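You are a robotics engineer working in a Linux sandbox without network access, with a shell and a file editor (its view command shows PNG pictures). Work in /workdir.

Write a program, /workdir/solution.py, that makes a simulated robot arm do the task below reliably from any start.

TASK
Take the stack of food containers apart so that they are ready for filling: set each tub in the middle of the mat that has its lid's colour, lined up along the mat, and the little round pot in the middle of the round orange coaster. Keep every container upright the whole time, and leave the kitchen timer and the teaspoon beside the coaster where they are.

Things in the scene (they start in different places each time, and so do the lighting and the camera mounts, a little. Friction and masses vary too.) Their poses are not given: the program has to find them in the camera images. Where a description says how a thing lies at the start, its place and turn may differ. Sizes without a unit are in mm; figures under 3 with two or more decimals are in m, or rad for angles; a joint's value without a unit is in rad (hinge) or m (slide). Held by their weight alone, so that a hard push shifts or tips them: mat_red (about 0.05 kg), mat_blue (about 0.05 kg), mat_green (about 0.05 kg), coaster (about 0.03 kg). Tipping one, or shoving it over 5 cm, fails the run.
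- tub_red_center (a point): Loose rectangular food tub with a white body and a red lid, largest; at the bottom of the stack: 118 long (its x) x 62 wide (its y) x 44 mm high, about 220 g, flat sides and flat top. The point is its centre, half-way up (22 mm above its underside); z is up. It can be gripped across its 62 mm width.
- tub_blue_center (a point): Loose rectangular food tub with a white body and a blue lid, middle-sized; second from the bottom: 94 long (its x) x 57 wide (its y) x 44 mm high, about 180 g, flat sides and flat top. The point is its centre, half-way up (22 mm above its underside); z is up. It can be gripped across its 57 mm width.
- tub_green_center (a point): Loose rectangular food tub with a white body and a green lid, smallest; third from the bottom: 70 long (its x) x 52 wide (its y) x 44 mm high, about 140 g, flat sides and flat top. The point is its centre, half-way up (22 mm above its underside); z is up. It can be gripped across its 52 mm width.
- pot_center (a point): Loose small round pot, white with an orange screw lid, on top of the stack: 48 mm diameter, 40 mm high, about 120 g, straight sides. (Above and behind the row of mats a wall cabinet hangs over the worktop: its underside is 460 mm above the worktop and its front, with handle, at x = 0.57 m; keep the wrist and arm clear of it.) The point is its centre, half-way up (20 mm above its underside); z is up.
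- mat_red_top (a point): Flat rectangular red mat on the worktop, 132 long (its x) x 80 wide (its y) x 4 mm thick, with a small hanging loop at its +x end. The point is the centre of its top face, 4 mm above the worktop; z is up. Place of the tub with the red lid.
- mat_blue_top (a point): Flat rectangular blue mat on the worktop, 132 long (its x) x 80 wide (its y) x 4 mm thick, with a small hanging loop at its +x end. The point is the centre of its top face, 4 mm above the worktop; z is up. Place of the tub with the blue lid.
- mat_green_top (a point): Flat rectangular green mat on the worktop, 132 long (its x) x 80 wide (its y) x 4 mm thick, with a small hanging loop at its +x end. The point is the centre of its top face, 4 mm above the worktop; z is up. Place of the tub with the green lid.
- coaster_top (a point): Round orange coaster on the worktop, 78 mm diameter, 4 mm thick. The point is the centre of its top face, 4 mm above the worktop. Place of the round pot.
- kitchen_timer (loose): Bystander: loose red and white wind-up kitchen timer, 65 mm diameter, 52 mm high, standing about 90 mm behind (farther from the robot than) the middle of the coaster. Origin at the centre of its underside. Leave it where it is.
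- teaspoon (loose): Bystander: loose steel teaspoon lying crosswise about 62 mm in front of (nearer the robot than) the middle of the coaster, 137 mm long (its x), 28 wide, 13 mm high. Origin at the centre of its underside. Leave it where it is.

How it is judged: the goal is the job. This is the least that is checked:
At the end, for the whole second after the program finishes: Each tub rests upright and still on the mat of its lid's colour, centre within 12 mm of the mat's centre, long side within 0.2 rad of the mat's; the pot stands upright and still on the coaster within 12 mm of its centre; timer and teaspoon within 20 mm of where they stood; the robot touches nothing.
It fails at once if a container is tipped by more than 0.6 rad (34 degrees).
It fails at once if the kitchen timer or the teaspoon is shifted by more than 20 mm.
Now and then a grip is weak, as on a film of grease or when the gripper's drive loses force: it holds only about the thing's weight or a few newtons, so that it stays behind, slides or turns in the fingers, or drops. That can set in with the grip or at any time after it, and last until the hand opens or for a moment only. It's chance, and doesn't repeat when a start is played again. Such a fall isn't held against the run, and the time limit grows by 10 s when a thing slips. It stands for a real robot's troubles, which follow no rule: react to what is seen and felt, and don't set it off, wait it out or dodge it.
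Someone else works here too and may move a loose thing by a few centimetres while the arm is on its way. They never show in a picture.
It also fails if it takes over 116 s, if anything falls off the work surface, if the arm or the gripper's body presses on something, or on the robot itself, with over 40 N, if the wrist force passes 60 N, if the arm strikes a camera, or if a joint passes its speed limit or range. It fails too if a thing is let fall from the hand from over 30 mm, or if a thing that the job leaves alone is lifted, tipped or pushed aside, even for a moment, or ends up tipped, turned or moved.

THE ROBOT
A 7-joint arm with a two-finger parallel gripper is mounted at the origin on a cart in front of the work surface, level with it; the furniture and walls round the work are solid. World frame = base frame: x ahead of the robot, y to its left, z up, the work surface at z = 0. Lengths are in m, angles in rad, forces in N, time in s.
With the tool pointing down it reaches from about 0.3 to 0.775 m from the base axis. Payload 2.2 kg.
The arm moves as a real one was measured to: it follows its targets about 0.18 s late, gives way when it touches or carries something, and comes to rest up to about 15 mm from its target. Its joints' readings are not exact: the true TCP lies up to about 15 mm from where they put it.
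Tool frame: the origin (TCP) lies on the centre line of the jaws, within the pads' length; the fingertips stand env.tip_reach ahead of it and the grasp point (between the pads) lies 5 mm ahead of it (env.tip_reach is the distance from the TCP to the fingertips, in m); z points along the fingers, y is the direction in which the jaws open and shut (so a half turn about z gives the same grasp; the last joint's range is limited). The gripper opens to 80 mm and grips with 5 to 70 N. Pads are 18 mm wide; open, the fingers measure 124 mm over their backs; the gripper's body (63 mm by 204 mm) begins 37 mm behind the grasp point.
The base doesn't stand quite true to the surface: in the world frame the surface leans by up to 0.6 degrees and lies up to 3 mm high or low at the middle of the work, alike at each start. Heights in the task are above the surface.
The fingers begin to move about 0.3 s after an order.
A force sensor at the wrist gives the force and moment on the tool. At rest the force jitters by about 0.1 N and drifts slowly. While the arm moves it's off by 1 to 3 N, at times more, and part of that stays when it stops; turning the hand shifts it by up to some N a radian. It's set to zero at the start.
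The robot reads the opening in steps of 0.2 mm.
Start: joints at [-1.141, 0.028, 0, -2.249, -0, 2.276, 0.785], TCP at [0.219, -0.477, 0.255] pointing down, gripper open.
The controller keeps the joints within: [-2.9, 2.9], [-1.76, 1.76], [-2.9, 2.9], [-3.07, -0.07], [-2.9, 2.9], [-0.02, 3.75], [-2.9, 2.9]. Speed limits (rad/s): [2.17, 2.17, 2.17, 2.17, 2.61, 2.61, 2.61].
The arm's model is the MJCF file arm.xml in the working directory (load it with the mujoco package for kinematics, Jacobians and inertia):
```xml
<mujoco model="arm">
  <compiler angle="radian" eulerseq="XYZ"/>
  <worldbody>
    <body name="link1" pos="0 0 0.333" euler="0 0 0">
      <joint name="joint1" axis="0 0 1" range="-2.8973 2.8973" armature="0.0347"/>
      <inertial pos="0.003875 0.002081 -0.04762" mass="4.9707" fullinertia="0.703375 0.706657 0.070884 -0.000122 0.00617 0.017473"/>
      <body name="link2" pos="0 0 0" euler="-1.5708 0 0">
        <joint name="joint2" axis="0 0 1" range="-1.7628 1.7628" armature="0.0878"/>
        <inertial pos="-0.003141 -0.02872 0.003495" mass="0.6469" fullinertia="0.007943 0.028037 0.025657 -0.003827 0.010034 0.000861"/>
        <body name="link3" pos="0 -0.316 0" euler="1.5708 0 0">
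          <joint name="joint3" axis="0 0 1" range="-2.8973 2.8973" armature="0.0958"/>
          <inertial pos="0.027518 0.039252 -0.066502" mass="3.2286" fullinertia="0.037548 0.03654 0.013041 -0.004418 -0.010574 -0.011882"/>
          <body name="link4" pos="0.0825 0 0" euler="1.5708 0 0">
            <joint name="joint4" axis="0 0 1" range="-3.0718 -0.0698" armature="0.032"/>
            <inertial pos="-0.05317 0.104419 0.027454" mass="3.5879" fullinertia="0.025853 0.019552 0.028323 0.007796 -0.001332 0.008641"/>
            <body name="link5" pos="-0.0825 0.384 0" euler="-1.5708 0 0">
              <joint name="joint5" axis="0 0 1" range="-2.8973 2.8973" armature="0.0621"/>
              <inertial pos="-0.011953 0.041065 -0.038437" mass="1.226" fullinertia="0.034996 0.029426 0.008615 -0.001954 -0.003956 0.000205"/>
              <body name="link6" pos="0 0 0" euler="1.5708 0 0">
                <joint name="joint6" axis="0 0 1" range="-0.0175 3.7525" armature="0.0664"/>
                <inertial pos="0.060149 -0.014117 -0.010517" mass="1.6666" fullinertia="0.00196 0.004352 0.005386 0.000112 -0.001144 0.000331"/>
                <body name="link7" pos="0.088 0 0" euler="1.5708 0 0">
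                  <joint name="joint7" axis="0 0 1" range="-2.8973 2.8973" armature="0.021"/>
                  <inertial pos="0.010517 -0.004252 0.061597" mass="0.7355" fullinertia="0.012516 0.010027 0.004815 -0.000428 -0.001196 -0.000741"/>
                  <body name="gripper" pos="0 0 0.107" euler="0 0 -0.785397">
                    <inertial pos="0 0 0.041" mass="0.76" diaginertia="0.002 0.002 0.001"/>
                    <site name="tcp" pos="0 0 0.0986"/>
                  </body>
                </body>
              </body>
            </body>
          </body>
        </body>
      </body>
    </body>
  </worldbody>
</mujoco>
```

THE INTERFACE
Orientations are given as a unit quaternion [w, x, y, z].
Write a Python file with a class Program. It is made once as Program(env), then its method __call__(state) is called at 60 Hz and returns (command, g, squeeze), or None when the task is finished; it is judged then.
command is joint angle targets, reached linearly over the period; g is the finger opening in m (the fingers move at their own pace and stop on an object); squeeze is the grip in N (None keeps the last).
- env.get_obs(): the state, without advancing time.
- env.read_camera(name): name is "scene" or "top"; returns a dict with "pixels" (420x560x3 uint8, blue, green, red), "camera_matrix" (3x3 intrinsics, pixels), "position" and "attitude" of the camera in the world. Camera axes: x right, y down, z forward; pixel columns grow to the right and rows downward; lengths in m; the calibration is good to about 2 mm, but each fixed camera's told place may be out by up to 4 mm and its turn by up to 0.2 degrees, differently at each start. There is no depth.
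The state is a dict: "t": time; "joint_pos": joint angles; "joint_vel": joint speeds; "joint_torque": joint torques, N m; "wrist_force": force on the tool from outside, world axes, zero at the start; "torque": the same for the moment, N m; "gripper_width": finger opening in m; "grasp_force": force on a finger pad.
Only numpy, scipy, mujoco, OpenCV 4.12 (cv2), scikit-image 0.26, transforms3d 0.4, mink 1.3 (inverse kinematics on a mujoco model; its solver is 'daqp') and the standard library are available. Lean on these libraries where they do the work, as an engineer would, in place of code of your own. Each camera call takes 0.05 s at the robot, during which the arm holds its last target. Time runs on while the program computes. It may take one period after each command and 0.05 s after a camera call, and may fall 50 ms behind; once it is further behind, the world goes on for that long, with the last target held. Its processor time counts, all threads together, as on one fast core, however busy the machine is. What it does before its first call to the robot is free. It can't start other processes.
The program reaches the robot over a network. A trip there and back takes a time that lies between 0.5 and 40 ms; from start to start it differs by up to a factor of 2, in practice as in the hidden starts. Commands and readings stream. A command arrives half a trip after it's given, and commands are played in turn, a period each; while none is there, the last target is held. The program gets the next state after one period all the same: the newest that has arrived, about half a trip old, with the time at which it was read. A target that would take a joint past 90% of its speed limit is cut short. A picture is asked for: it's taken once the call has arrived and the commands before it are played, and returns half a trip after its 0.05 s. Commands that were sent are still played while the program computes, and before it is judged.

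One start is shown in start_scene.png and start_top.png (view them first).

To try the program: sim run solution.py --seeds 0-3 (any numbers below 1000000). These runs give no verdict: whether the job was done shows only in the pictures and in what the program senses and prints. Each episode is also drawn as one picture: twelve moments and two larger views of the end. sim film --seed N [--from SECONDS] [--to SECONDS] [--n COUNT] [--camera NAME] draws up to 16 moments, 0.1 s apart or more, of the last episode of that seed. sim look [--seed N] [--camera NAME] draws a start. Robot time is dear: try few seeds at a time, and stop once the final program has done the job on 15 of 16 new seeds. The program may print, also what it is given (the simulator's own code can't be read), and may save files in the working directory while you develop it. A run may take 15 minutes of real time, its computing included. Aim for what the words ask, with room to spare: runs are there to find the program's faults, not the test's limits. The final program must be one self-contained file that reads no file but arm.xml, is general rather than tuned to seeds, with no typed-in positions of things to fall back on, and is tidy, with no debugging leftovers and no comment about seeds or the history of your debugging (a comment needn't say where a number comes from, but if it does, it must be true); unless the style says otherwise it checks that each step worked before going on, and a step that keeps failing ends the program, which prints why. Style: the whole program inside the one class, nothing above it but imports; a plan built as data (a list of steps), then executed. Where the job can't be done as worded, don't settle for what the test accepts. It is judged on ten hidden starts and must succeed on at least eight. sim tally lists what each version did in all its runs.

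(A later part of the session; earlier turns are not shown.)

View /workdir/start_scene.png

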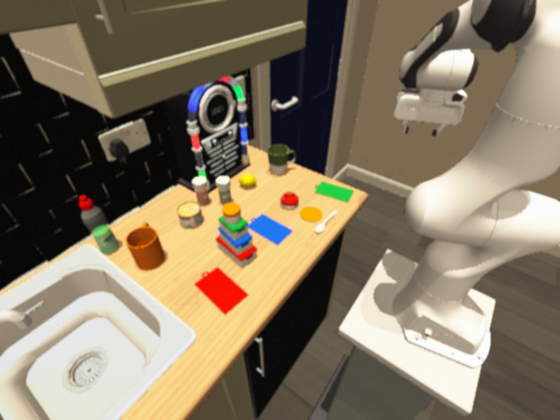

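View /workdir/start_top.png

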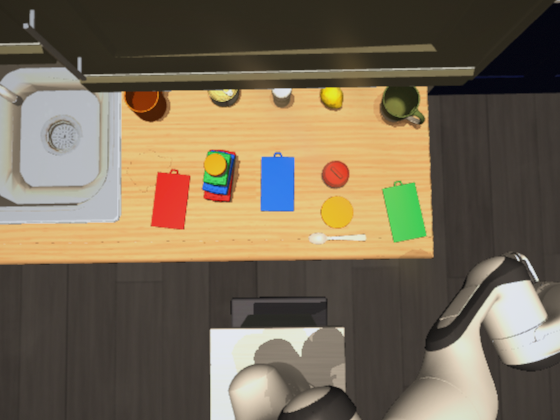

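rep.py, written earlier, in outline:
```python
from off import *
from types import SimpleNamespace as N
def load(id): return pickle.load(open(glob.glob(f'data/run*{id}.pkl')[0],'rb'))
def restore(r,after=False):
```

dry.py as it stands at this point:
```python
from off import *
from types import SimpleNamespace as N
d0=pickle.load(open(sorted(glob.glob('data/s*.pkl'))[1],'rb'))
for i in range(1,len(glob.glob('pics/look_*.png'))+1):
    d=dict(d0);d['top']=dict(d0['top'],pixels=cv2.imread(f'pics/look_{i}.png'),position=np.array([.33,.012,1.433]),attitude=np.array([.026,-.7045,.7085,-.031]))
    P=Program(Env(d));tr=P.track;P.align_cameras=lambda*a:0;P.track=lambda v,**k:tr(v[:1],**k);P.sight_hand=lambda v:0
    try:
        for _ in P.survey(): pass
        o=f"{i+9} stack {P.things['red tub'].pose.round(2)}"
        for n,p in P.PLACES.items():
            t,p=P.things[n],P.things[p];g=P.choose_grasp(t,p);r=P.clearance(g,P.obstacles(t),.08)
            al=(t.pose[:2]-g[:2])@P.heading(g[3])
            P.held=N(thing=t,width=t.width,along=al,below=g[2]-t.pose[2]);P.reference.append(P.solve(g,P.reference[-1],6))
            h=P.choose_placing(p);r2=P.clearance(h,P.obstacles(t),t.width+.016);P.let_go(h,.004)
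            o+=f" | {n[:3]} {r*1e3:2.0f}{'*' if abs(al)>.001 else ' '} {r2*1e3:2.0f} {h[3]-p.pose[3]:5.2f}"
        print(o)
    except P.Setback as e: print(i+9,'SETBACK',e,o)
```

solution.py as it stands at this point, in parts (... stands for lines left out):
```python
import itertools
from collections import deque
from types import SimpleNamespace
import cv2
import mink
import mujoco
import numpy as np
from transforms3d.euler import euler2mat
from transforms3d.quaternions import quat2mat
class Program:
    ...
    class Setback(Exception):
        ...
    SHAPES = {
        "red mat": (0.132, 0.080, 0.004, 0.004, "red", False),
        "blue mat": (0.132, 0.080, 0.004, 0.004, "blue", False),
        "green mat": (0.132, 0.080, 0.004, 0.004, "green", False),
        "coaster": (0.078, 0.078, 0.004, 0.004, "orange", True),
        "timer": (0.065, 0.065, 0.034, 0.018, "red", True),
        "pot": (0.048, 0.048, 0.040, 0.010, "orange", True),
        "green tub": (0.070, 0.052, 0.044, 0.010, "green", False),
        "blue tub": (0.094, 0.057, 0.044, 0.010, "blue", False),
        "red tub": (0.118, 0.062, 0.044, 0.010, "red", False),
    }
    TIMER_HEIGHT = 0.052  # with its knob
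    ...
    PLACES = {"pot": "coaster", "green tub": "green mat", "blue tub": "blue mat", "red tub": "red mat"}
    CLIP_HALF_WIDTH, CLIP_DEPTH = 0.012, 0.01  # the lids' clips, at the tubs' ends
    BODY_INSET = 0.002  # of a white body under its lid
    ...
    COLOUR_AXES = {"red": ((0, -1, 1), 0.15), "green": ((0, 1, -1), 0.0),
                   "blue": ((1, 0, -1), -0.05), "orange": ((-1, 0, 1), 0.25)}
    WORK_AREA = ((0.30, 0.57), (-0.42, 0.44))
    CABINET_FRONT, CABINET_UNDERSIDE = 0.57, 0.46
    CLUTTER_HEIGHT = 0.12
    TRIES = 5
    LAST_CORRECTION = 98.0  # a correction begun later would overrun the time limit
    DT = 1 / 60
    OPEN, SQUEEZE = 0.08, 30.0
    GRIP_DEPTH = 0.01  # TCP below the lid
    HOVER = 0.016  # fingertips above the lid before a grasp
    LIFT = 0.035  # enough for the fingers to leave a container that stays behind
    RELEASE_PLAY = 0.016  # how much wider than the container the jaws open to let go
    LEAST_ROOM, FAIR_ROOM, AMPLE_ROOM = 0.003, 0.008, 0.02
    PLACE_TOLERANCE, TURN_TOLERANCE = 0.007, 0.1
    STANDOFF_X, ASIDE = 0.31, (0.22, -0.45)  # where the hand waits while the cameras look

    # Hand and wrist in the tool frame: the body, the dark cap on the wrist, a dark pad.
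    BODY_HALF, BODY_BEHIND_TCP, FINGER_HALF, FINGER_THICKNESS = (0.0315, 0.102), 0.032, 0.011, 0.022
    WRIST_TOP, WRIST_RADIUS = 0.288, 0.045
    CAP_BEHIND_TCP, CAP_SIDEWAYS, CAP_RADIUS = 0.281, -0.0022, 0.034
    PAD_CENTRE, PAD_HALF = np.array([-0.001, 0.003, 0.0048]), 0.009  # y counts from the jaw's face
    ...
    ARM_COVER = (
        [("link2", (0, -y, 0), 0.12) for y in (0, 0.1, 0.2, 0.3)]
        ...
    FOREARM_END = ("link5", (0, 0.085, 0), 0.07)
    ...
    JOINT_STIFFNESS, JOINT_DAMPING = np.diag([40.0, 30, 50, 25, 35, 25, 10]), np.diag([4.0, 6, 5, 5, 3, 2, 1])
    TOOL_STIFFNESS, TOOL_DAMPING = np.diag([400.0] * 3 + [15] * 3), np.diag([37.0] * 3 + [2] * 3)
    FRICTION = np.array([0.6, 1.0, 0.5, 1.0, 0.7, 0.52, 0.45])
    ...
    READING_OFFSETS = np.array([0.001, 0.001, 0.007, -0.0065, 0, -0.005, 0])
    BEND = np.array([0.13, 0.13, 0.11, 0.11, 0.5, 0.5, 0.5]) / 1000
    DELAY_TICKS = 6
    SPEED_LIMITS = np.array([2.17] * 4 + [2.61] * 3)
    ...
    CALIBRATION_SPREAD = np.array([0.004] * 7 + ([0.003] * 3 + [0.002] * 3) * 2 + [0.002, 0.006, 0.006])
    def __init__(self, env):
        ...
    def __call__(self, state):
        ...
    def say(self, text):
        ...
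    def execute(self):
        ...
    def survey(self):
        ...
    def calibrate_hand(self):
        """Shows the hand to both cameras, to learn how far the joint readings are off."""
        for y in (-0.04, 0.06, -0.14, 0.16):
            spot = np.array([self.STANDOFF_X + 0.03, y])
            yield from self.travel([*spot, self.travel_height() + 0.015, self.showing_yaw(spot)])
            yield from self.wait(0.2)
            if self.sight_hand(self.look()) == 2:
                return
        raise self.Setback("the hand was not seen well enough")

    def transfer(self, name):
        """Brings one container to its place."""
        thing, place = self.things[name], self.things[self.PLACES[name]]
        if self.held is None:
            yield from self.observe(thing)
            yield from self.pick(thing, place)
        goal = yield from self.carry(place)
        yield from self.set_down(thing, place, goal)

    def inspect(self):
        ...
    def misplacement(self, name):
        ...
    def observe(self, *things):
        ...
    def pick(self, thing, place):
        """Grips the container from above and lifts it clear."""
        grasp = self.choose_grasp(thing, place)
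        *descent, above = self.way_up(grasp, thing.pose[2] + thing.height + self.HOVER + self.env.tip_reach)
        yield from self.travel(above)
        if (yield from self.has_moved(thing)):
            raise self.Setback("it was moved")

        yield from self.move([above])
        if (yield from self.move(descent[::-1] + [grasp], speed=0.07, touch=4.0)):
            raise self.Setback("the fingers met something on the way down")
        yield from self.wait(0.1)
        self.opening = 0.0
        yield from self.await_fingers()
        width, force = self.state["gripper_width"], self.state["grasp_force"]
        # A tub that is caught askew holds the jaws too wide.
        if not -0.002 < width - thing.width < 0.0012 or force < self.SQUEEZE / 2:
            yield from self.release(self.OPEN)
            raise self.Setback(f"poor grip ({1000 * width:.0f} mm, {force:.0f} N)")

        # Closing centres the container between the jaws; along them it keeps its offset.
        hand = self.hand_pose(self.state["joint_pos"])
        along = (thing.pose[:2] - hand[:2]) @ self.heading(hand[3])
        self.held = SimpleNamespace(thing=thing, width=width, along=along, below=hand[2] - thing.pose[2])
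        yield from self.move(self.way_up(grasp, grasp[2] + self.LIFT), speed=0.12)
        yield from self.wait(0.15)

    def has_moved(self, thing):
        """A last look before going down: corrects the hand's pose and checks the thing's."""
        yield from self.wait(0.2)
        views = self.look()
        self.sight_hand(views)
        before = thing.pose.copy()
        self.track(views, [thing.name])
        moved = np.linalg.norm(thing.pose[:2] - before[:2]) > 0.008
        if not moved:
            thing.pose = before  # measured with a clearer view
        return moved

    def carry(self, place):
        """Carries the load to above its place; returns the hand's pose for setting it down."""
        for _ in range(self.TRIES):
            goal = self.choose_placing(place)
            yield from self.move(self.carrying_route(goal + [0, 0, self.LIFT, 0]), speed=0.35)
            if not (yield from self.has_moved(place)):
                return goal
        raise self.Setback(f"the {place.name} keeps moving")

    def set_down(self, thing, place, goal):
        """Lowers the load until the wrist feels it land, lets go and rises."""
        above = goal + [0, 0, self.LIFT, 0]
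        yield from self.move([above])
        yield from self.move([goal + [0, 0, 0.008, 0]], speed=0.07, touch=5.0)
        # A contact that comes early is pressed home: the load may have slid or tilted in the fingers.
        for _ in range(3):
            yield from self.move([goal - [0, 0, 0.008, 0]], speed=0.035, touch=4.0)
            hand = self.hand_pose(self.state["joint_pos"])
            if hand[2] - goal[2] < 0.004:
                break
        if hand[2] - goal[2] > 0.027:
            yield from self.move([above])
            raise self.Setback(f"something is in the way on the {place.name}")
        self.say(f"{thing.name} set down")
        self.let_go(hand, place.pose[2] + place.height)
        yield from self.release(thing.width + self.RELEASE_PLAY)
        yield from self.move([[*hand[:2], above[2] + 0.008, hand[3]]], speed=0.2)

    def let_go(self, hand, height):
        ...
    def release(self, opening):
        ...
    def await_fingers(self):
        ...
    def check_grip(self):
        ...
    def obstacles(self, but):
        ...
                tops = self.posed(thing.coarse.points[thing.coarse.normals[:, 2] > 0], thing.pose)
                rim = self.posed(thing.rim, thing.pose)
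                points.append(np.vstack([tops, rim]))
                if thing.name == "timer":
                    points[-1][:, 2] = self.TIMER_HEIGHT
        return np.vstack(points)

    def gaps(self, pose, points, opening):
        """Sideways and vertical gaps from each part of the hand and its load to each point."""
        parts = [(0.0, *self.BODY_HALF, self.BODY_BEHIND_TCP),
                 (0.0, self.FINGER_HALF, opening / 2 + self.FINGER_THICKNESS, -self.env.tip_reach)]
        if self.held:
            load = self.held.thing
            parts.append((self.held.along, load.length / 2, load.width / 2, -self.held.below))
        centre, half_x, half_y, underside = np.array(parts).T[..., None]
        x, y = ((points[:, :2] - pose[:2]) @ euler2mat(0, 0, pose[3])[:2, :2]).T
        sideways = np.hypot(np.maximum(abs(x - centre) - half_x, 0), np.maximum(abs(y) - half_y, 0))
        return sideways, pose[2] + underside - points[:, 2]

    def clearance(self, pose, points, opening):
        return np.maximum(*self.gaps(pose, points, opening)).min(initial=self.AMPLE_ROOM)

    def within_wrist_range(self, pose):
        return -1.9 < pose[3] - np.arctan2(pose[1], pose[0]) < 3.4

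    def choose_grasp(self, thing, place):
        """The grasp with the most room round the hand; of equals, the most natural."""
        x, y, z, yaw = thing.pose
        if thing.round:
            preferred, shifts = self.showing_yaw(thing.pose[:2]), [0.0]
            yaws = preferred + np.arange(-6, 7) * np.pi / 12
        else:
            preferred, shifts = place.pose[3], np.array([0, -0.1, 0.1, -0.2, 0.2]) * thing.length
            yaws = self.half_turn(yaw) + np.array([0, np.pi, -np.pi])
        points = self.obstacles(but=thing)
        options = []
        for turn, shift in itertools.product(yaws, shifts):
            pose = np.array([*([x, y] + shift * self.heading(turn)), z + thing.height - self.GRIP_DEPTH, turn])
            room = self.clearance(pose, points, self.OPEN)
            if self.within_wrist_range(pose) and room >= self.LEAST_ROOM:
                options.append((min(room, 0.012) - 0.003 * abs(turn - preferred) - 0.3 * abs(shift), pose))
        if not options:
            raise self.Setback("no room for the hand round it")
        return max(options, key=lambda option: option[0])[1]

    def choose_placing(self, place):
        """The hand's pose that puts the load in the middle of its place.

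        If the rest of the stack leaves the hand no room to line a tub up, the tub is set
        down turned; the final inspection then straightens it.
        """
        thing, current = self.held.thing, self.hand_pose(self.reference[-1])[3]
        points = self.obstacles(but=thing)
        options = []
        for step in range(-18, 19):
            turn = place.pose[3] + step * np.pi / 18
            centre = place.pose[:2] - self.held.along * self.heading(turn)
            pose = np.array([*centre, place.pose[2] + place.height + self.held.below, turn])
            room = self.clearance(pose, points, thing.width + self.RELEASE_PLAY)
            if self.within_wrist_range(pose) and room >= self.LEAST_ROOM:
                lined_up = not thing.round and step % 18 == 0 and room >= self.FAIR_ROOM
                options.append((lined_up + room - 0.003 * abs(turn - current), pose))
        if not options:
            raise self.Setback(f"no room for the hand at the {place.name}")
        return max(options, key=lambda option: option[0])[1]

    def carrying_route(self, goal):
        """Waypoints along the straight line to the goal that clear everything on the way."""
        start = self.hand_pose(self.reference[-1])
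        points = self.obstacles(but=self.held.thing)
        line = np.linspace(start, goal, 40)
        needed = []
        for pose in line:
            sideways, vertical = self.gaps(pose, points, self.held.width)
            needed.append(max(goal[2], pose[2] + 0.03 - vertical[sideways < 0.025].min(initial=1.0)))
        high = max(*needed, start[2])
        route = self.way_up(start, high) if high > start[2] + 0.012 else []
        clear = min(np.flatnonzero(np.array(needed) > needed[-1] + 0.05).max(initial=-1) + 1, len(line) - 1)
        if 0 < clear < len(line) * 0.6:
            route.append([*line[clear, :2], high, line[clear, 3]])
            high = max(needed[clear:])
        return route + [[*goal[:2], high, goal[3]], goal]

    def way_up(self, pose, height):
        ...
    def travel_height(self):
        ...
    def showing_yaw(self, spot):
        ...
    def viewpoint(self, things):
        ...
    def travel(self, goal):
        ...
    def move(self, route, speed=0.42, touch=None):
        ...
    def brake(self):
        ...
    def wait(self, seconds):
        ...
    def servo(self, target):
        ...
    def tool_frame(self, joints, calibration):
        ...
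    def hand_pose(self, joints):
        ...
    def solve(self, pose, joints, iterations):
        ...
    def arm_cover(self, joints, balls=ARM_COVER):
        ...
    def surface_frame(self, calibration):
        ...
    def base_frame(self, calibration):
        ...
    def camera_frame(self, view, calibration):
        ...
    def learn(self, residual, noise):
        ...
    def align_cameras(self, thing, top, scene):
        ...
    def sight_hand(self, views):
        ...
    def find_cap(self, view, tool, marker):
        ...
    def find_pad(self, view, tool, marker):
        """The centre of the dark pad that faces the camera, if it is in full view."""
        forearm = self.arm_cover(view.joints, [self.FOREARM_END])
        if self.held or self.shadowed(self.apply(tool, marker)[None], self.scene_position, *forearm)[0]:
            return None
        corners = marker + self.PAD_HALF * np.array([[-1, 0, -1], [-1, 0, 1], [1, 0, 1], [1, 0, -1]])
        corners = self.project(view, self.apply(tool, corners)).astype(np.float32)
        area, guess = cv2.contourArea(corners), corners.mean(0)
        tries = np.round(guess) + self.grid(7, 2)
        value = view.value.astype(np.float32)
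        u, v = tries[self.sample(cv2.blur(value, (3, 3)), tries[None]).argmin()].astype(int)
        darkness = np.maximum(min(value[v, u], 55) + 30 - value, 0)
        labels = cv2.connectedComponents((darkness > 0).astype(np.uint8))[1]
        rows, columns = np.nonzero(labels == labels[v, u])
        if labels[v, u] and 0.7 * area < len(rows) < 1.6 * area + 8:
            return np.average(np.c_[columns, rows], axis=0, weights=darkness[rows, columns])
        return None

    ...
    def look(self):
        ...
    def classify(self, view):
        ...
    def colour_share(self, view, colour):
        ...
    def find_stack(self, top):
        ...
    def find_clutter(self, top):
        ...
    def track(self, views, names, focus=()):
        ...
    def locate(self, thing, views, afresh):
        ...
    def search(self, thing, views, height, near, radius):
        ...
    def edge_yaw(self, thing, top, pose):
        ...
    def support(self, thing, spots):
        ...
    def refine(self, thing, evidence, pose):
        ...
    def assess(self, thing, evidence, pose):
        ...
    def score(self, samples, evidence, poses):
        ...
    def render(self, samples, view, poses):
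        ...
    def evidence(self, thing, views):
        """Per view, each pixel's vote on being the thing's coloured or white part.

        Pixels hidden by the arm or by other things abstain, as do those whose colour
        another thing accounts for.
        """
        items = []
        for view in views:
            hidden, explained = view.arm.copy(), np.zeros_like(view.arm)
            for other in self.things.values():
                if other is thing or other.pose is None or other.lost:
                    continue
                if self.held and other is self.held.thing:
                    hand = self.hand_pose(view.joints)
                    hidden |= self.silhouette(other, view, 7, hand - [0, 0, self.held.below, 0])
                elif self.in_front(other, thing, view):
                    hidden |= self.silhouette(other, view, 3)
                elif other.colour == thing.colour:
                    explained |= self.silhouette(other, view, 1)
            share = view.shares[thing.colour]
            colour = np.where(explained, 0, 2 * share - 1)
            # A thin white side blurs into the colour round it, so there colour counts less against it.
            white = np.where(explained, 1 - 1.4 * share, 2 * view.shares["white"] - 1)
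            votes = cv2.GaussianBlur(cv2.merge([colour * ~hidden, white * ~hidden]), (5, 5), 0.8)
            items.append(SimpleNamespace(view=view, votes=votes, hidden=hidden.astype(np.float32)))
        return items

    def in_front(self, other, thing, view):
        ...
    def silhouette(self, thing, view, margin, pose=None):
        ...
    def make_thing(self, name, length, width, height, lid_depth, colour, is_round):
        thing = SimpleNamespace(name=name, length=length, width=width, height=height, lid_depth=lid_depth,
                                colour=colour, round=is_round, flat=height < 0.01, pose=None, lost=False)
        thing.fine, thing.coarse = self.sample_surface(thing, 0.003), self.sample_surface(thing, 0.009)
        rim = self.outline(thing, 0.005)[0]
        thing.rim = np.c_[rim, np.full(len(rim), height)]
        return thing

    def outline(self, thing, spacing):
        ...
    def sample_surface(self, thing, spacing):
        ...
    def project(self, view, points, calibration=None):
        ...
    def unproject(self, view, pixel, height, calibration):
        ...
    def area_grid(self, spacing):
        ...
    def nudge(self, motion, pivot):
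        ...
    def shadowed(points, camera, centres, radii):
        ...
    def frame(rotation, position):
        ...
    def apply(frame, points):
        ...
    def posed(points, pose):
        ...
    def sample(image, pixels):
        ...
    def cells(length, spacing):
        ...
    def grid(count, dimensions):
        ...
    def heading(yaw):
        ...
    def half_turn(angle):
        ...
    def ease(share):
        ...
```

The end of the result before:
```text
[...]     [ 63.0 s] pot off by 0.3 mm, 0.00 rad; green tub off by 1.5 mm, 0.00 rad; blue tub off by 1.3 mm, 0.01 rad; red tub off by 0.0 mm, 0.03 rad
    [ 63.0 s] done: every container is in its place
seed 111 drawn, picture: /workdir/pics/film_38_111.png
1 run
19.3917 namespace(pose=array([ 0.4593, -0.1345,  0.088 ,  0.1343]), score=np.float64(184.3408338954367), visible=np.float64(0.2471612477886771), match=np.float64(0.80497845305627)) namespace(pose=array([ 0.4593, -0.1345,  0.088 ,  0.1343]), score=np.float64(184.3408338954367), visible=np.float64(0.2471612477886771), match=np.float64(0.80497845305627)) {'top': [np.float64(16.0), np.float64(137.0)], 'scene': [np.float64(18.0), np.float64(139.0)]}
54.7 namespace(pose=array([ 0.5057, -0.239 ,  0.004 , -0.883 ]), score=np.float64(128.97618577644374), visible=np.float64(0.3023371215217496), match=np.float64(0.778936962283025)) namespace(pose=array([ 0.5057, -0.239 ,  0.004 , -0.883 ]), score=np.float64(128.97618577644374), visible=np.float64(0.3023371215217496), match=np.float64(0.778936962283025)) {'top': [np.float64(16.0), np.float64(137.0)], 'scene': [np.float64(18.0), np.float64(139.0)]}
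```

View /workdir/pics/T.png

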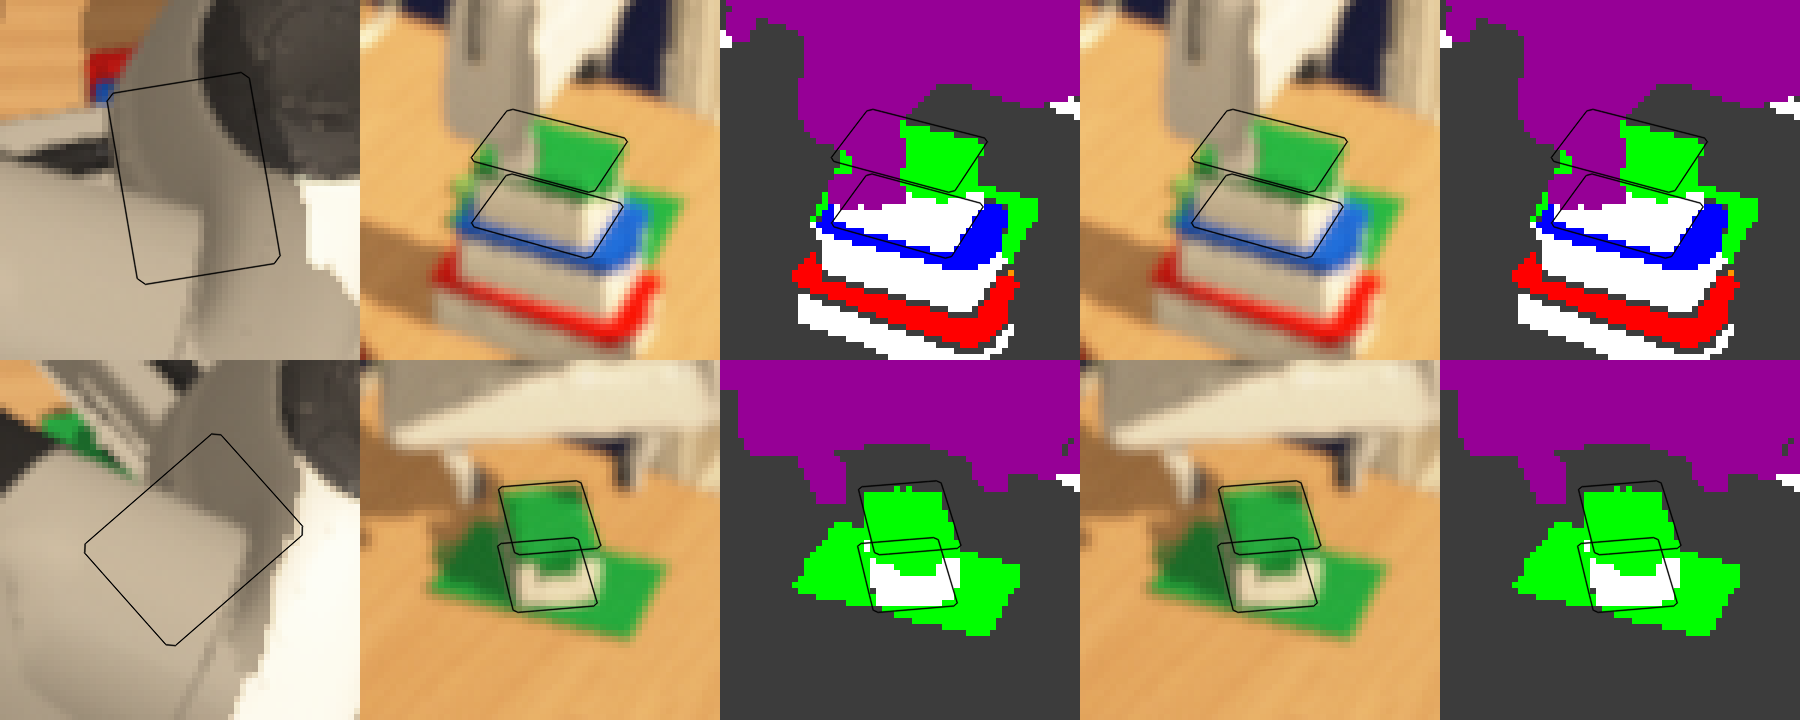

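```bash
cd /workdir; cat > v8.py <<'E'
from rep import *
f=sorted(glob.glob('data/run*.pkl'))[-1];rec,log=pickle.load(open(f,'rb'));o=[]
for r in rec[:10]:
    P,V=restore(r);top,sc=V;q=top.joints;tool=P.tool_frame(q,P.calibration)
    side=-np.sign((P.scene_position-tool[:3,3])@tool[:3,1]);cap=np.append(P.CAP_SIDEWAYS*P.heading(-np.pi/4-q[6]),-P.CAP_BEHIND_TCP);pad=(P.PAD_CENTRE+[0,sc.opening/2,0])*[1,side,1]
    print(round(r['state']['t'],1),tool[:3,3].round(2),P.find_cap(top,tool,cap),P.find_pad(sc,tool,pad))
    u=np.clip(P.project(top,P.apply(tool,cap)).astype(int),60,[500,360]);a=top.pixels[u[1]-60:u[1]+60,u[0]-60:u[0]+60];m=top.arm[u[1]-60:u[1]+60,u[0]-60:u[0]+60];b=a.copy();b[m]=(150,0,150)
    w=P.project(sc,P.apply(tool,pad)).astype(int);c=sc.pixels[w[1]-20:w[1]+20,w[0]-20:w[0]+20]
    o.append(np.vstack([cv2.resize(x,(190,190),interpolation=0) for x in(a,b,c)]))
cv2.imwrite('pics/T.png',np.hstack(o))
E
python v8.py
```

View /workdir/pics/T.png

```text
0.1 [ 0.22 -0.47  0.25] None [425.8284 126.5485]
2.8 [ 0.34 -0.04  0.22] [308.2521 256.7467] None
3.8 [0.34 0.06 0.22] [242.745  257.1201] None
5.0 [ 0.34 -0.14  0.22] [374.1538 254.6238] None
6.6 [0.34 0.16 0.22] [177.0064 258.2613] [294.461  227.5763]
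8.4 [ 0.31 -0.18  0.2 ] [399.3818 274.9528] None
9.6 [ 0.46 -0.13  0.2 ] [366.9131 181.1474] None
13.9 [ 0.45 -0.01  0.07] [286.465  194.6277] None
18.1 [ 0.31 -0.18  0.16] [394.7229 273.2826] None
19.4 [ 0.46 -0.13  0.16] [363.1663 182.8062] None
```

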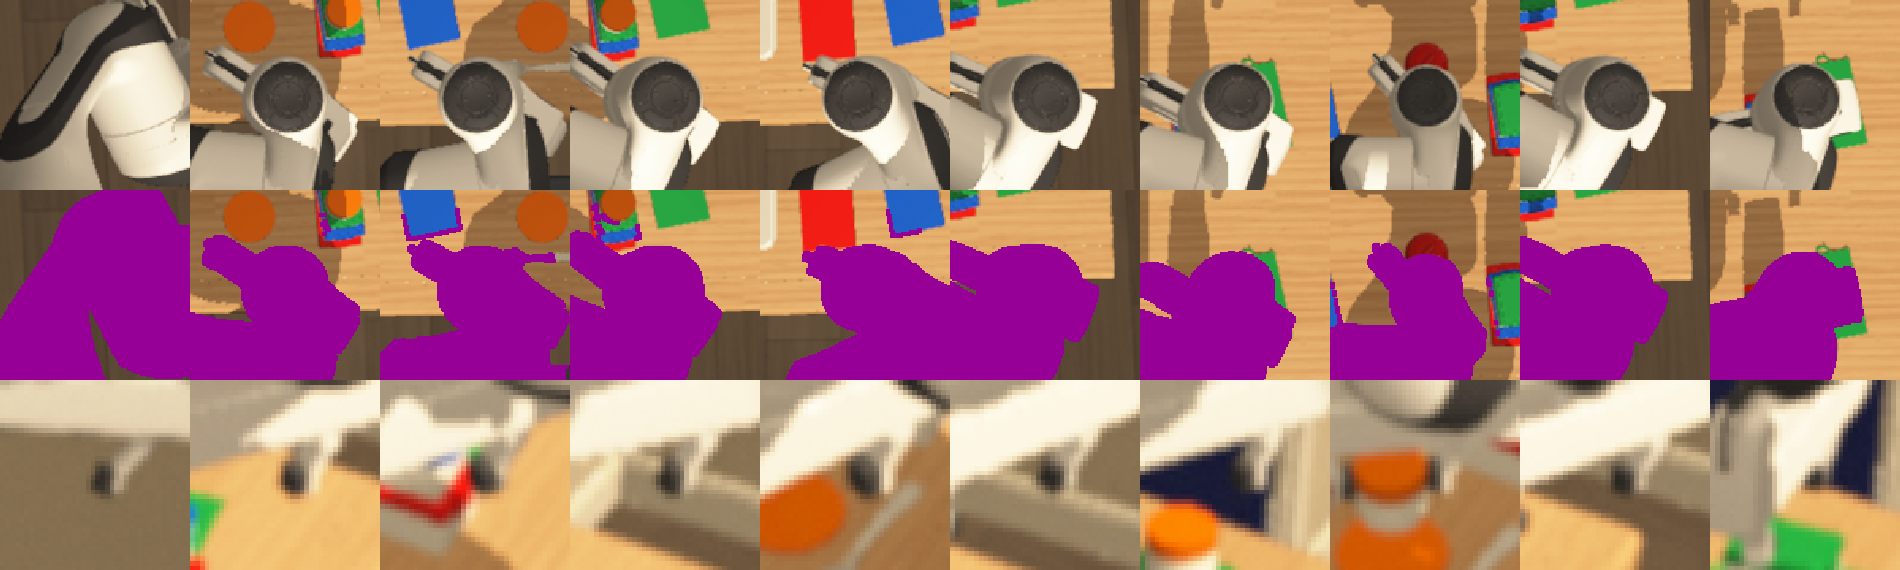

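```bash
cd /workdir; cat > v9.py <<'E'
from rep import *
def job(f):
  out=[]
  for r in pickle.load(open(f,'rb'))[0]:
    if r.get('only') and len(r['only'])==1 and r['only'][0] in Program.PLACES:
        P,V=restore(r);t=P.things[r['only'][0]];ev=P.evidence(t,V);a=P.assess(t,ev,t.pose);b=P.refine(t,ev,t.pose);c=P.search(t,V,t.pose[2],t.pose[:2],.06)
        g=P.grid(12,2)*.005;g=g[np.linalg.norm(g,axis=1)>.012];S=np.array([P.score(t.fine,ev,t.pose+np.c_[g,0*g[:,0],0*g[:,0]+w]) for w in(-1.2,-.8,-.4,0,.4,.8,1.2,1.6)]);i=np.unravel_index(S.argmax(),S.shape)
        out.append('%s %5.1f %-9s old %4.0f m%.2f | ref %4.0f %s | srch %4.0f %s | rival %4.0f %s'%(f[-8:-4],r['state']['t'],t.name,a.score,a.match,b.score,((b.pose-t.pose)*1e3).round()[[0,1,3]],c.score,((c.pose-t.pose)*1e3).round()[[0,1]],S.max(),g[i[1]]*1e3))
  return out
from multiprocessing import Pool
with Pool(4) as p:
    for o in p.map(job,sorted(glob.glob('data/run*.pkl'))): print('\n'.join(o))
E
OMP_NUM_THREADS=1 python v9.py
```

View /workdir/pics/film_37_111.png

```text
2121   6.0 pot       old  117 m0.84 | ref  117 [-1.  1.  0.] | srch  117 [-1.  1.] | rival   69 [-10.  10.]
2121  20.4 green tub old  175 m0.83 | ref  176 [-0. -1. 51.] | srch  176 [-0. -1.] | rival  126 [ 10. -10.]
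2121  31.5 blue tub  old  217 m0.84 | ref  221 [ 1. -2. 51.] | srch  221 [ 1. -2.] | rival  169 [  5. -15.]
2121  44.2 red tub   old  268 m0.81 | ref  272 [-1. -1. -3.] | srch  272 [-2. -1.] | rival  177 [-10.  10.]
2123   5.1 pot       old  135 m0.83 | ref  136 [-1.  1.  0.] | srch  136 [-1.  1.] | rival   70 [-10.  10.]
2123  15.8 green tub old  175 m0.79 | ref  177 [ 1. -1. 23.] | srch  177 [ 1. -1.] | rival  148 [  5. -15.]
2123  25.6 blue tub  old  175 m0.74 | ref  180 [ 1. -2. 26.] | srch  180 [ 1. -2.] | rival  139 [ 10. -10.]
2123  37.2 red tub   old  285 m0.77 | ref  287 [ 1. -1. 12.] | srch  287 [ 1. -1.] | rival  171 [-15.   0.]
2124   6.2 pot       old  312 m0.86 | ref  313 [-1.  0.  0.] | srch  313 [-1.  0.] | rival   78 [10. 10.]
2124  20.0 green tub old  379 m0.82 | ref  382 [-1. -1.  0.] | srch  382 [-1. -1.] | rival  245 [-15.   0.]
2124  30.0 blue tub  old  515 m0.83 | ref  516 [  0.  -1. -11.] | srch  516 [ 1. -1.] | rival  256 [-10. -10.]
2124  35.8 blue tub  old  526 m0.83 | ref  527 [ 0. -1.  0.] | srch  526 [ 0. -0.] | rival  283 [-15.   0.]
2124  50.4 red tub   old  721 m0.84 | ref  724 [ 0. -1.  0.] | srch  724 [-0. -1.] | rival  440 [  0. -15.]
2124  65.1 green tub old   96 m0.87 | ref   96 [ 0.  0. 14.] | srch   96 [ 0. -0.] | rival   52 [ 5. 15.]
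2126   5.9 pot       old  122 m0.82 | ref  122 [-1. -1.  0.] | srch  122 [-1. -1.] | rival   71 [ 10. -10.]
2126  19.4 green tub old  206 m0.87 | ref  209 [  0.  -2. -71.] | srch  209 [ 0. -3.] | rival  164 [ 10. -10.]
2126  29.3 blue tub  old  234 m0.84 | ref  244 [ 0. -4.  0.] | srch  244 [ 0. -4.] | rival  194 [  5. -15.]
2126  41.7 red tub   old  314 m0.80 | ref  315 [ 0.  0. 12.] | srch  315 [0. 0.] | rival  230 [ 0. 15.]
2126  54.0 green tub old   73 m0.79 | ref   75 [-2.  2. 34.] | srch   75 [-2.  2.] | rival   61 [-10.  10.]
2126  60.2 green tub old   76 m0.80 | ref   79 [ -2.   2. -34.] | srch   79 [-2.  2.] | rival   62 [-10.  10.]
2435   5.9 pot       old  318 m0.84 | ref  321 [-1.  1.  0.] | srch  321 [-1.  1.] | rival  108 [ 0. 15.]
2435  17.2 pot       old   78 m0.76 | ref   80 [-1.  2.  0.] | srch   80 [-1.  1.] | rival   34 [-10.  10.]
2435  27.8 green tub old  460 m0.86 | ref  467 [ 2.  1. 20.] | srch  467 [2. 1.] | rival  322 [10. 10.]
2435  39.0 green tub old   71 m0.75 | ref   75 [  -3.    1. -186.] | srch   75 [-2.  1.] | rival   49 [-10.  10.]
2435  49.3 blue tub  old  495 m0.89 | ref  500 [ 1. -1. 26.] | srch  500 [ 1. -1.] | rival  366 [ -5. -15.]
2435  54.9 blue tub  old  503 m0.90 | ref  507 [ 1.  0. 26.] | srch  506 [1. 0.] | rival  377 [ -5. -15.]
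2435  64.2 blue tub  old  298 m0.84 | ref  300 [ 1.  0. 26.] | srch  300 [1. 0.] | rival  211 [15. -5.]
2435  73.2 red tub   old  468 m0.85 | ref  470 [ 1.  1. 20.] | srch  470 [0. 0.] | rival  331 [  0. -15.]
2803   9.6 pot       old  147 m0.83 | ref  148 [-1.  0.  0.] | srch  148 [-1. -1.] | rival   67 [  0. -15.]
2803  19.4 green tub old  184 m0.80 | ref  216 [ -7.  10. 206.] | srch  228 [-10.  15.] | rival  228 [-10.  15.]
2803  29.2 blue tub  old  214 m0.82 | ref  228 [ 0. -4. 15.] | srch  228 [ 0. -4.] | rival  171 [  5. -15.]
2803  40.2 red tub   old  228 m0.72 | ref  228 [ 1.  0. -8.] | srch  228 [ 0. -0.] | rival  166 [  0. -20.]
2803  54.7 green tub old  129 m0.78 | ref  135 [-2.  4. 80.] | srch  135 [-2.  4.] | rival  112 [ 0. 15.]
```

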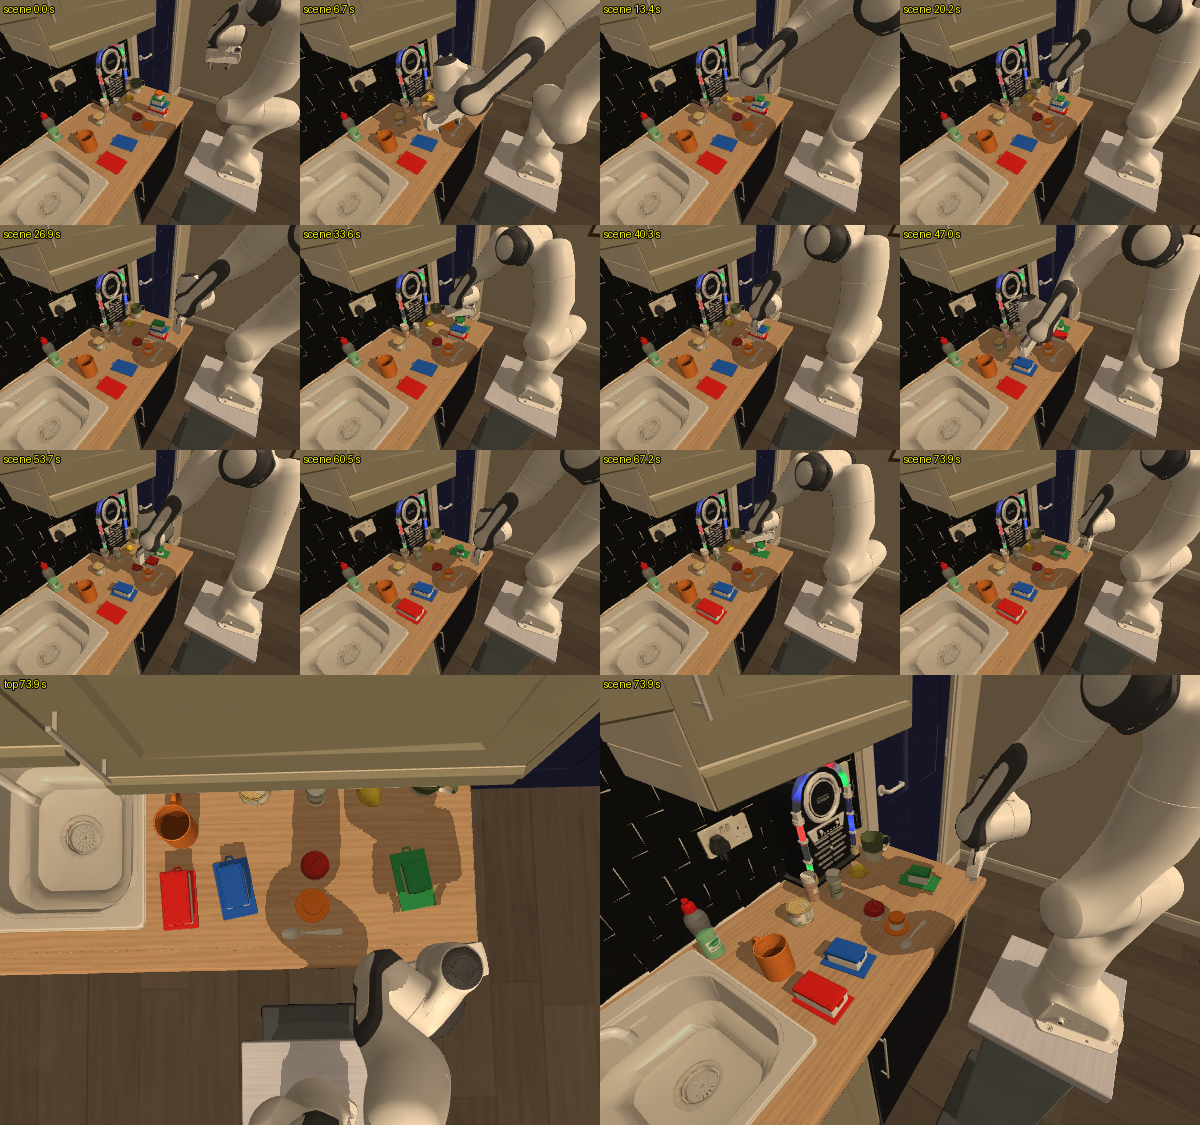

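```bash
cd /workdir; cp solution.py v1.py; python - <<'E'
s=open('solution.py').read()
def rep(a,b):
    global s
    assert s.count(a)==1,(a,s.count(a)); s=s.replace(a,b)
def between(a,b,new):
    global s
    i=s.index(a);j=s.index(b,i); s=s[:i]+new+s[j:]
rep("hidden, explained = view.arm.copy(), np.zeros_like(view.arm)","hidden = view.arm.copy()\n            explained, covered = np.zeros_like(hidden), np.zeros_like(hidden)")
rep('''                    explained |= self.silhouette(other, view, 1)
''','''                    explained |= self.silhouette(other, view, 1)
                elif not other.flat:
                    covered |= self.silhouette(other, view, 1)
            explained &= ~covered
''')
between("    def has_moved(","    def carry(",'''    def has_moved(self, thing):
        """A last look before going down: corrects the hand's pose and checks the thing's.

        The hand hides much here, so a pose that a clear view has restored is not doubted twice.
        """
        yield from self.wait(0.2)
        views = self.look()
        self.sight_hand(views)
        before = thing.pose.copy()
        if thing.doubted is None or np.linalg.norm(thing.doubted[:2] - before[:2]) > 0.004:
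            self.track(views, [thing.name])
        if np.linalg.norm(thing.pose[:2] - before[:2]) > 0.008:
            thing.doubted = before
            return True
        thing.pose = before
        return False

''')
rep("pose=None, lost=False)","pose=None, doubted=None, lost=False)")
rep("colour=colour, round=is_round, flat=height < 0.01, pose","colour=colour, round=is_round, flat=height < 0.01,\n                                pose")
rep("        darkness = np.maximum(min(value[v, u], 55) + 30 - value, 0)\n","""        surroundings = np.median(self.sample(value, ([u, v] + self.grid(6, 2))[None]))
        darkness = np.maximum(value[v, u] + 0.35 * (surroundings - value[v, u]) - value, 0)
""")
rep("if labels[v, u] and 0.7 * area","if surroundings > max(1.6 * value[v, u], 60) and 0.7 * area")
between("        for y in (-0.04, 0.06","    def transfer(",'''        most = 0
        for y in (-0.04, 0.06, -0.14, 0.16):
            spot = np.array([self.STANDOFF_X + 0.03, y])
            yield from self.travel([*spot, self.travel_height() + 0.015, self.showing_yaw(spot)])
            yield from self.wait(0.2)
            most = max(most, self.sight_hand(self.look()))
            if most == 2:
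                break
        if not most:
            raise self.Setback("neither camera saw the hand")

''')
rep("RELEASE_PLAY = 0.016  # how much wider than the container the jaws open to let go","PLAY = 0.011  # how much wider than a container the jaws open to let go, or in a tight spot")
s=s.replace("self.RELEASE_PLAY","self.PLAY")
rep("0.003, 0.008, 0.02","0.002, 0.008, 0.02")
rep("        grasp = self.choose_grasp(thing, place)\n","        grasp, self.opening = self.choose_grasp(thing, place)\n")
rep("            yield from self.release(self.OPEN)\n","            yield from self.release(opening)\n")
rep("        self.opening = 0.0\n","        opening, self.opening = self.opening, 0.0\n")
rep("            goal = self.choose_placing(place)\n",'''            goal, _ = self.choose_placing(self.held, place, self.hand_pose(self.reference[-1])[3])
            if goal is None:
                raise self.Setback(f"no room for the hand at the {place.name}")
''')
rep("def gaps(self, pose, points, opening):","def gaps(self, pose, points, opening, load):")
rep('''        if self.held:
            load = self.held.thing
            parts.append((self.held.along, load.length / 2, load.width / 2, -self.held.below))
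''','''        if load:
            parts.append((load.along, load.thing.length / 2, load.thing.width / 2, -load.below))
''')
rep("def clearance(self, pose, points, opening):","def clearance(self, pose, points, opening, load=None):")
rep("self.gaps(pose, points, opening))","self.gaps(pose, points, opening, load))")
rep("self.gaps(pose, points, self.held.width)","self.gaps(pose, points, self.held.width, self.held)")
between("    def choose_grasp(","    def carrying_route(",'''    def choose_grasp(self, thing, place):
        """The hand's pose and opening for a grasp that has room both here and at the place.

        Central grasps with the jaws wide open are preferred.
        """
        x, y, z, yaw = thing.pose
        below = thing.height - self.GRIP_DEPTH
        if thing.round:
            preferred, shifts = self.showing_yaw(thing.pose[:2]), [0.0]
            yaws = preferred + np.arange(-6, 7) * np.pi / 12
        else:
            preferred, shifts = place.pose[3], np.array([0, -0.1, 0.1, -0.2, 0.2, -0.3, 0.3]) * thing.length
            yaws = self.half_turn(yaw) + np.array([0, np.pi, -np.pi])
        points = self.obstacles(but=thing)
        options = []
        for shift in shifts:
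            load = SimpleNamespace(thing=thing, along=-shift, below=below)
            goal, final = self.choose_placing(load, place, preferred)
            if goal is None or (self.corrections and not final):
                continue
            for turn, opening in itertools.product(yaws, (self.OPEN, thing.width + self.PLAY)):
                pose = np.array([*([x, y] + shift * self.heading(turn)), z + below, turn])
                room = self.clearance(pose, points, opening)
                if self.within_wrist_range(pose) and room >= self.LEAST_ROOM:
                    awkward = 0.003 * abs(turn - preferred) + 0.3 * abs(shift) + 0.006 * (opening < self.OPEN)
                    options.append((min(room, 0.012) + 0.004 * final - awkward, pose, opening))
        if not options:
            raise self.Setback("no room for the hand to pick it up and set it down")
        return max(options, key=lambda option: option[0])[1:]

    def choose_placing(self, load, place, yaw):
        """The hand's pose that puts the load on its place, and whether it can stay like that.

        If the rest of the stack leaves the hand no room to line a tub up, the tub is set
        down turned; the inspection then has it straightened. The pose is None if nothing fits.
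        """
        thing, points = load.thing, self.obstacles(but=load.thing)
        # A tub that is still stacked was measured under cover, so it is given more room.
        stacked = any(other.pose[2] > 0.02 for other in self.things.values() if other is not thing)
        options = [(-np.inf, None, False)]
        for step in range(-18, 19):
            turn, lined_up = place.pose[3] + step * np.pi / 18, not thing.round and step % 18 == 0
            for aside in (0, -0.003, 0.003) if lined_up and not stacked else (0,):
                centre = place.pose[:2] - load.along * self.heading(turn) + aside * self.heading(turn + np.pi / 2)
                pose = np.array([*centre, place.pose[2] + place.height + load.below, turn])
                room = self.clearance(pose, points, thing.width + self.PLAY, load)
                if self.within_wrist_range(pose) and room >= self.LEAST_ROOM:
                    final = thing.round or (lined_up and (room >= self.FAIR_ROOM or not stacked))
                    cost = 0.003 * abs(turn - yaw) + (3 * abs(aside) if room > 0.006 else 0.5 * abs(aside))
                    options.append((final + room - cost, pose, final))
        return max(options, key=lambda option: option[0])[1:]

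''')
rep("cost = 0.003 * abs(turn - yaw) + (3 * abs(aside) if room > 0.006 else 0.5 * abs(aside))\n                    options.append((final + room - cost, pose, final))",
    "merit = min(room, 0.007) - 0.5 * abs(aside) if lined_up and final else room\n                    options.append((final + merit - 0.003 * abs(turn - yaw), pose, final))")
open('solution.py','w').write(s)
s=open('dry.py').read()
rep("g=P.choose_grasp(t,p);r=P.clearance(g,P.obstacles(t),.08)","g,op=P.choose_grasp(t,p);r=P.clearance(g,P.obstacles(t),op)")
rep("h=P.choose_placing(p);r2=P.clearance(h,P.obstacles(t),t.width+.016)","h,fin=P.choose_placing(P.held,p,g[3]);r2=P.clearance(h,P.obstacles(t),t.width+P.PLAY,P.held)")
rep("{'*' if abs(al)>.001 else ' '}","/{al*1e3:3.0f}{'n' if op<.08 else ' '}")
open('dry.py','w').write(s)
E
export OMP_NUM_THREADS=1; python v9.py | grep 2803; python v8.py; python dry.py; python replay.py 2803 2435 2124 | cut -c1-150
```

```text
2803   9.6 pot       old  147 m0.83 | ref  148 [-1.  0.  0.] | srch  148 [-1. -1.] | rival   67 [  0. -15.]
2803  19.4 green tub old  151 m0.80 | ref  153 [ 1. -2.  0.] | srch  153 [ 1. -2.] | rival  103 [ 10. -10.]
2803  29.2 blue tub  old  214 m0.82 | ref  228 [ 0. -4. 15.] | srch  228 [ 0. -4.] | rival  171 [  5. -15.]
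2803  40.2 red tub   old  228 m0.72 | ref  228 [ 1.  0. -8.] | srch  228 [ 0. -0.] | rival  166 [  0. -20.]
2803  54.7 green tub old  129 m0.78 | ref  135 [-2.  4. 80.] | srch  135 [-2.  4.] | rival  112 [ 0. 15.]
0.1 [ 0.22 -0.47  0.25] None [425.834  126.5277]
2.8 [ 0.34 -0.04  0.22] [308.2521 256.7467] [335.0979 184.4211]
3.8 [0.34 0.06 0.22] [242.745  257.1201] [316.7092 203.8038]
5.0 [ 0.34 -0.14  0.22] [374.1538 254.6238] [349.0384 167.6609]
6.6 [0.34 0.16 0.22] [177.0064 258.2613] [294.6346 227.5795]
8.4 [ 0.31 -0.18  0.2 ] [399.3818 274.9528] None
9.6 [ 0.46 -0.13  0.2 ] [366.9131 181.1474] None
13.9 [ 0.45 -0.01  0.07] [286.465  194.6277] None
18.1 [ 0.31 -0.18  0.16] [394.7229 273.2826] None
19.4 [ 0.46 -0.13  0.16] [363.1663 182.8062] None
data/run215734_2124.pkl q range [-1.14 -0.45 -0.   -2.96 -0.    2.28 -2.48] [ 0.71  0.51  0.   -2.23  0.    2.93  1.65]
  3.0 0.05s [ 0.34 -0.04  0.2 ] [-0.5  0.2] [-0.3  0.4] 
  3.9 0.05s [0.34 0.06 0.21] [0.2 0. ] [-0.1  0.1] 
  4.7 0.34s [0.31 0.12 0.21] [0.1 0.1] [0.1 0.6] pot:[0 0 0 0]
  6.2 0.04s [0.36 0.32 0.21] [0.8 0.3] 
 12.7 0.04s [ 0.44 -0.31  0.07] 
 17.7 0.42s [0.31 0.12 0.17] [-0.1  0.1] green tub:[ 0  0  0 14]
 20.0 0.06s [0.36 0.32 0.17] [0.1 0.1] 
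 24.3 0.06s [0.39 0.19 0.08] [0.3 0.3] 
 28.6 0.44s [0.31 0.12 0.12] [0. 0.] [1.7 3.3] blue tub:[-1 -1  0 38]
 30.0 0.08s [0.36 0.31 0.12] [0.1 0.1] 
 34.3 0.49s [0.31 0.12 0.13] [-0.1  0. ] [1.8 4. ] blue tub:[   -3    -1     0 -3141]
 35.8 0.08s [0.36 0.31 0.12] [0. 0.] 
 42.0 0.08s [ 0.44 -0.12  0.07] [0.  0.2] 
 48.7 0.37s [0.31 0.12 0.12] [ 0.  -0.1] [1.5 3.4] red tub:[-1  1  0  8]
 50.4 0.07s [0.36 0.32 0.08] [0.2 0.2] 
 56.4 0.06s [0.45 0.02 0.07] [0.  0.2] 
 61.7 0.44s [ 0.31 -0.18  0.12] [0.3 0.1] pot:[ 2 -1  0  0] green tub:[    3    -1     0 -3179] blue tub:[    4     1     0 -3129] red tub:[    4     
 63.2 0.26s [0.32 0.06 0.13] [ 0.  -0.1] green tub:[0 1 0 7]
 65.1 0.06s [0.4  0.18 0.08] [0.1 0. ] [1.9 0. ] 
 70.2 0.06s [0.39 0.18 0.07] [0.1 0.2] 
 75.1 0.45s [ 0.31 -0.24  0.12] [0.1 0. ] green tub:[ 1  2  0 30] blue tub:[ 0  1  0 -8] red tub:[1 1 0 4]
[-0.2 -2.6  1.2  0.5  0.4 -1.3 -0.1]
data/run215976_2435.pkl q range [-1.14 -0.47 -0.   -2.93 -0.    2.28 -0.41] [ 0.63  0.6   0.   -2.04  0.    2.92  1.79]
  3.2 0.04s [ 0.34 -0.04  0.22] [ 1.7 -0.8] [-0.2  0.1] 
  4.4 0.38s [0.31 0.18 0.2 ] [0.1 0.4] [-0.1 -0.2] 
  5.9 0.05s [0.43 0.32 0.2 ] [-0.2  0. ] 
 15.3 0.34s [ 0.31 -0.24  0.2 ] [ 0.5 -0.7] pot:[  2   4   0 -25]
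 17.2 0.05s [ 0.52 -0.26  0.08] 
 22.7 0.05s [0.44 0.15 0.07] [0.3 0.3] 
 26.4 0.41s [0.31 0.18 0.16] [0.1 0. ] [-0.3 -0.4] green tub:[  0  -1   0 -14]
 27.8 0.06s [0.43 0.32 0.16] [0.1 0.2] 
 37.2 0.39s [ 0.31 -0.24  0.16] [0. 0.] green tub:[  3   4   0 -99] blue tub:[-1 -2  0 11]
 39.0 0.12s [ 0.52 -0.25  0.08] 
 42.8 0.06s [ 0.5  -0.27  0.07] 
 48.0 0.33s [0.31 0.18 0.12] [0.1 0.1] blue tub:[ 0  0  0 -6]
 49.3 0.07s [0.43 0.32 0.12] [0.  0.1] 
 53.5 0.38s [0.31 0.18 0.12] [ 0.  -0.1] blue tub:[ -1   1   0 -14]
 54.9 0.06s [0.43 0.32 0.12] [0.2 0.2] 
 62.7 0.36s [ 0.32 -0.06  0.12] [-0.2  0. ] blue tub:[  1  -1   0 -10]
 64.2 0.06s [ 0.46 -0.    0.08] [-0.2  0.2] 
 67.7 0.06s [0.43 0.02 0.07] [-0.1  0.2] 
 71.6 0.32s [0.31 0.18 0.12] [0.1 0. ] red tub:[ -1  -1   0 -20]
 73.2 0.07s [0.43 0.32 0.07] [0. 0.] 
 79.1 0.06s [ 0.51 -0.12  0.07] [-0.2  0. ] 
 83.1 0.49s [ 0.31 -0.18  0.12] [-0.2  0. ] pot:[1 1 0 0] green tub:[  1  -1   0 -28] blue tub:[  1   0   0 -27] red tub:[-1  2  0 20]
[ 0.5 -1.3  1.  -0.8  0.5 -1.6  0.2]
data/run216541_2803.pkl q range [-1.14 -0.5  -0.   -2.92 -0.    2.28 -0.05] [ 0.55  0.54  0.   -2.14  0.    2.89  1.65]
  2.8 0.05s [ 0.34 -0.04  0.22] [-0.3 -0.6] [-0.2  0.2] 
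  3.8 0.05s [0.34 0.06 0.22] [-0.2 -0.1] [-0.2  0.2] 
  5.0 0.05s [ 0.34 -0.14  0.22] [ 0.1 -0.3] [ 0.5 -0.4] 
  6.6 0.05s [0.34 0.16 0.22] [-0.2  0.1] [ 0.3 -0.5] 
  8.4 0.33s [ 0.31 -0.18  0.2 ] [ 0.1 -0.2] pot:[ 0 -1  0  0]
  9.6 0.05s [ 0.46 -0.13  0.2 ] [ 0.  -0.5] 
 13.9 0.05s [ 0.45 -0.01  0.07] [-0.1 -0.3] 
 18.1 0.34s [ 0.31 -0.18  0.16] [0. 0.] green tub:[-1  0  0  0]
 19.4 0.08s [ 0.46 -0.13  0.16] [ 0.  -0.4] 
 23.9 0.07s [ 0.5  -0.24  0.07] [ 0.2 -0.7] 
 27.9 0.36s [ 0.31 -0.18  0.12] [0.  0.1] [0.  0.7] blue tub:[ 1  1  0 30]
 29.2 0.08s [ 0.46 -0.14  0.12] [ 0.  -0.3] 
 34.2 0.07s [0.49 0.17 0.07] [-0.1  0. ] 
 38.7 0.32s [ 0.31 -0.12  0.12] [0.1 0. ] red tub:[  0   3   0 -20]
 40.2 0.19s [ 0.46 -0.14  0.07] [ 0.1 -0.3] 
 46.2 0.07s [0.47 0.29 0.07] [-0.1  0.2] 
 51.1 0.50s [ 0.31 -0.12  0.12] [0.1 0.1] pot:[  1  -2   0 875] green tub:[   2   -1    0 -139] blue tub:[ 1  1  0 10] red tub:[ 1  0  0 15]
 52.5 0.27s [ 0.31 -0.24  0.12] [0.  0.2] green tub:[ 0  0  0 98]
 54.7 0.14s [ 0.51 -0.24  0.08] [ 0.1 -0.6] 
 59.2 0.07s [ 0.5  -0.24  0.07] [ 0.  -0.4] 
 63.0 0.49s [ 0.31 -0.24  0.12] [0.  0.2] pot:[-1  1  0  0] green tub:[ 1 -1  0  1] blue tub:[0 0 0 3] red tub:[1 0 0 6]
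[-1.2  2.7  0.  -0.5  0.7  3.1 -0.3]
Traceback (most recent call last):
  File "/workdir/dry.py", line 8, in <module>
    for _ in P.survey(): pass
             ~~~~~~~~^^
  File "/workdir/solution.py", line 167, in survey
    self.track(views, self.things)
    ~~~~~~~~~~^^^^^^^^^^^^^^^^^^^^
TypeError: <lambda>() takes 1 positional argument but 2 were given
```

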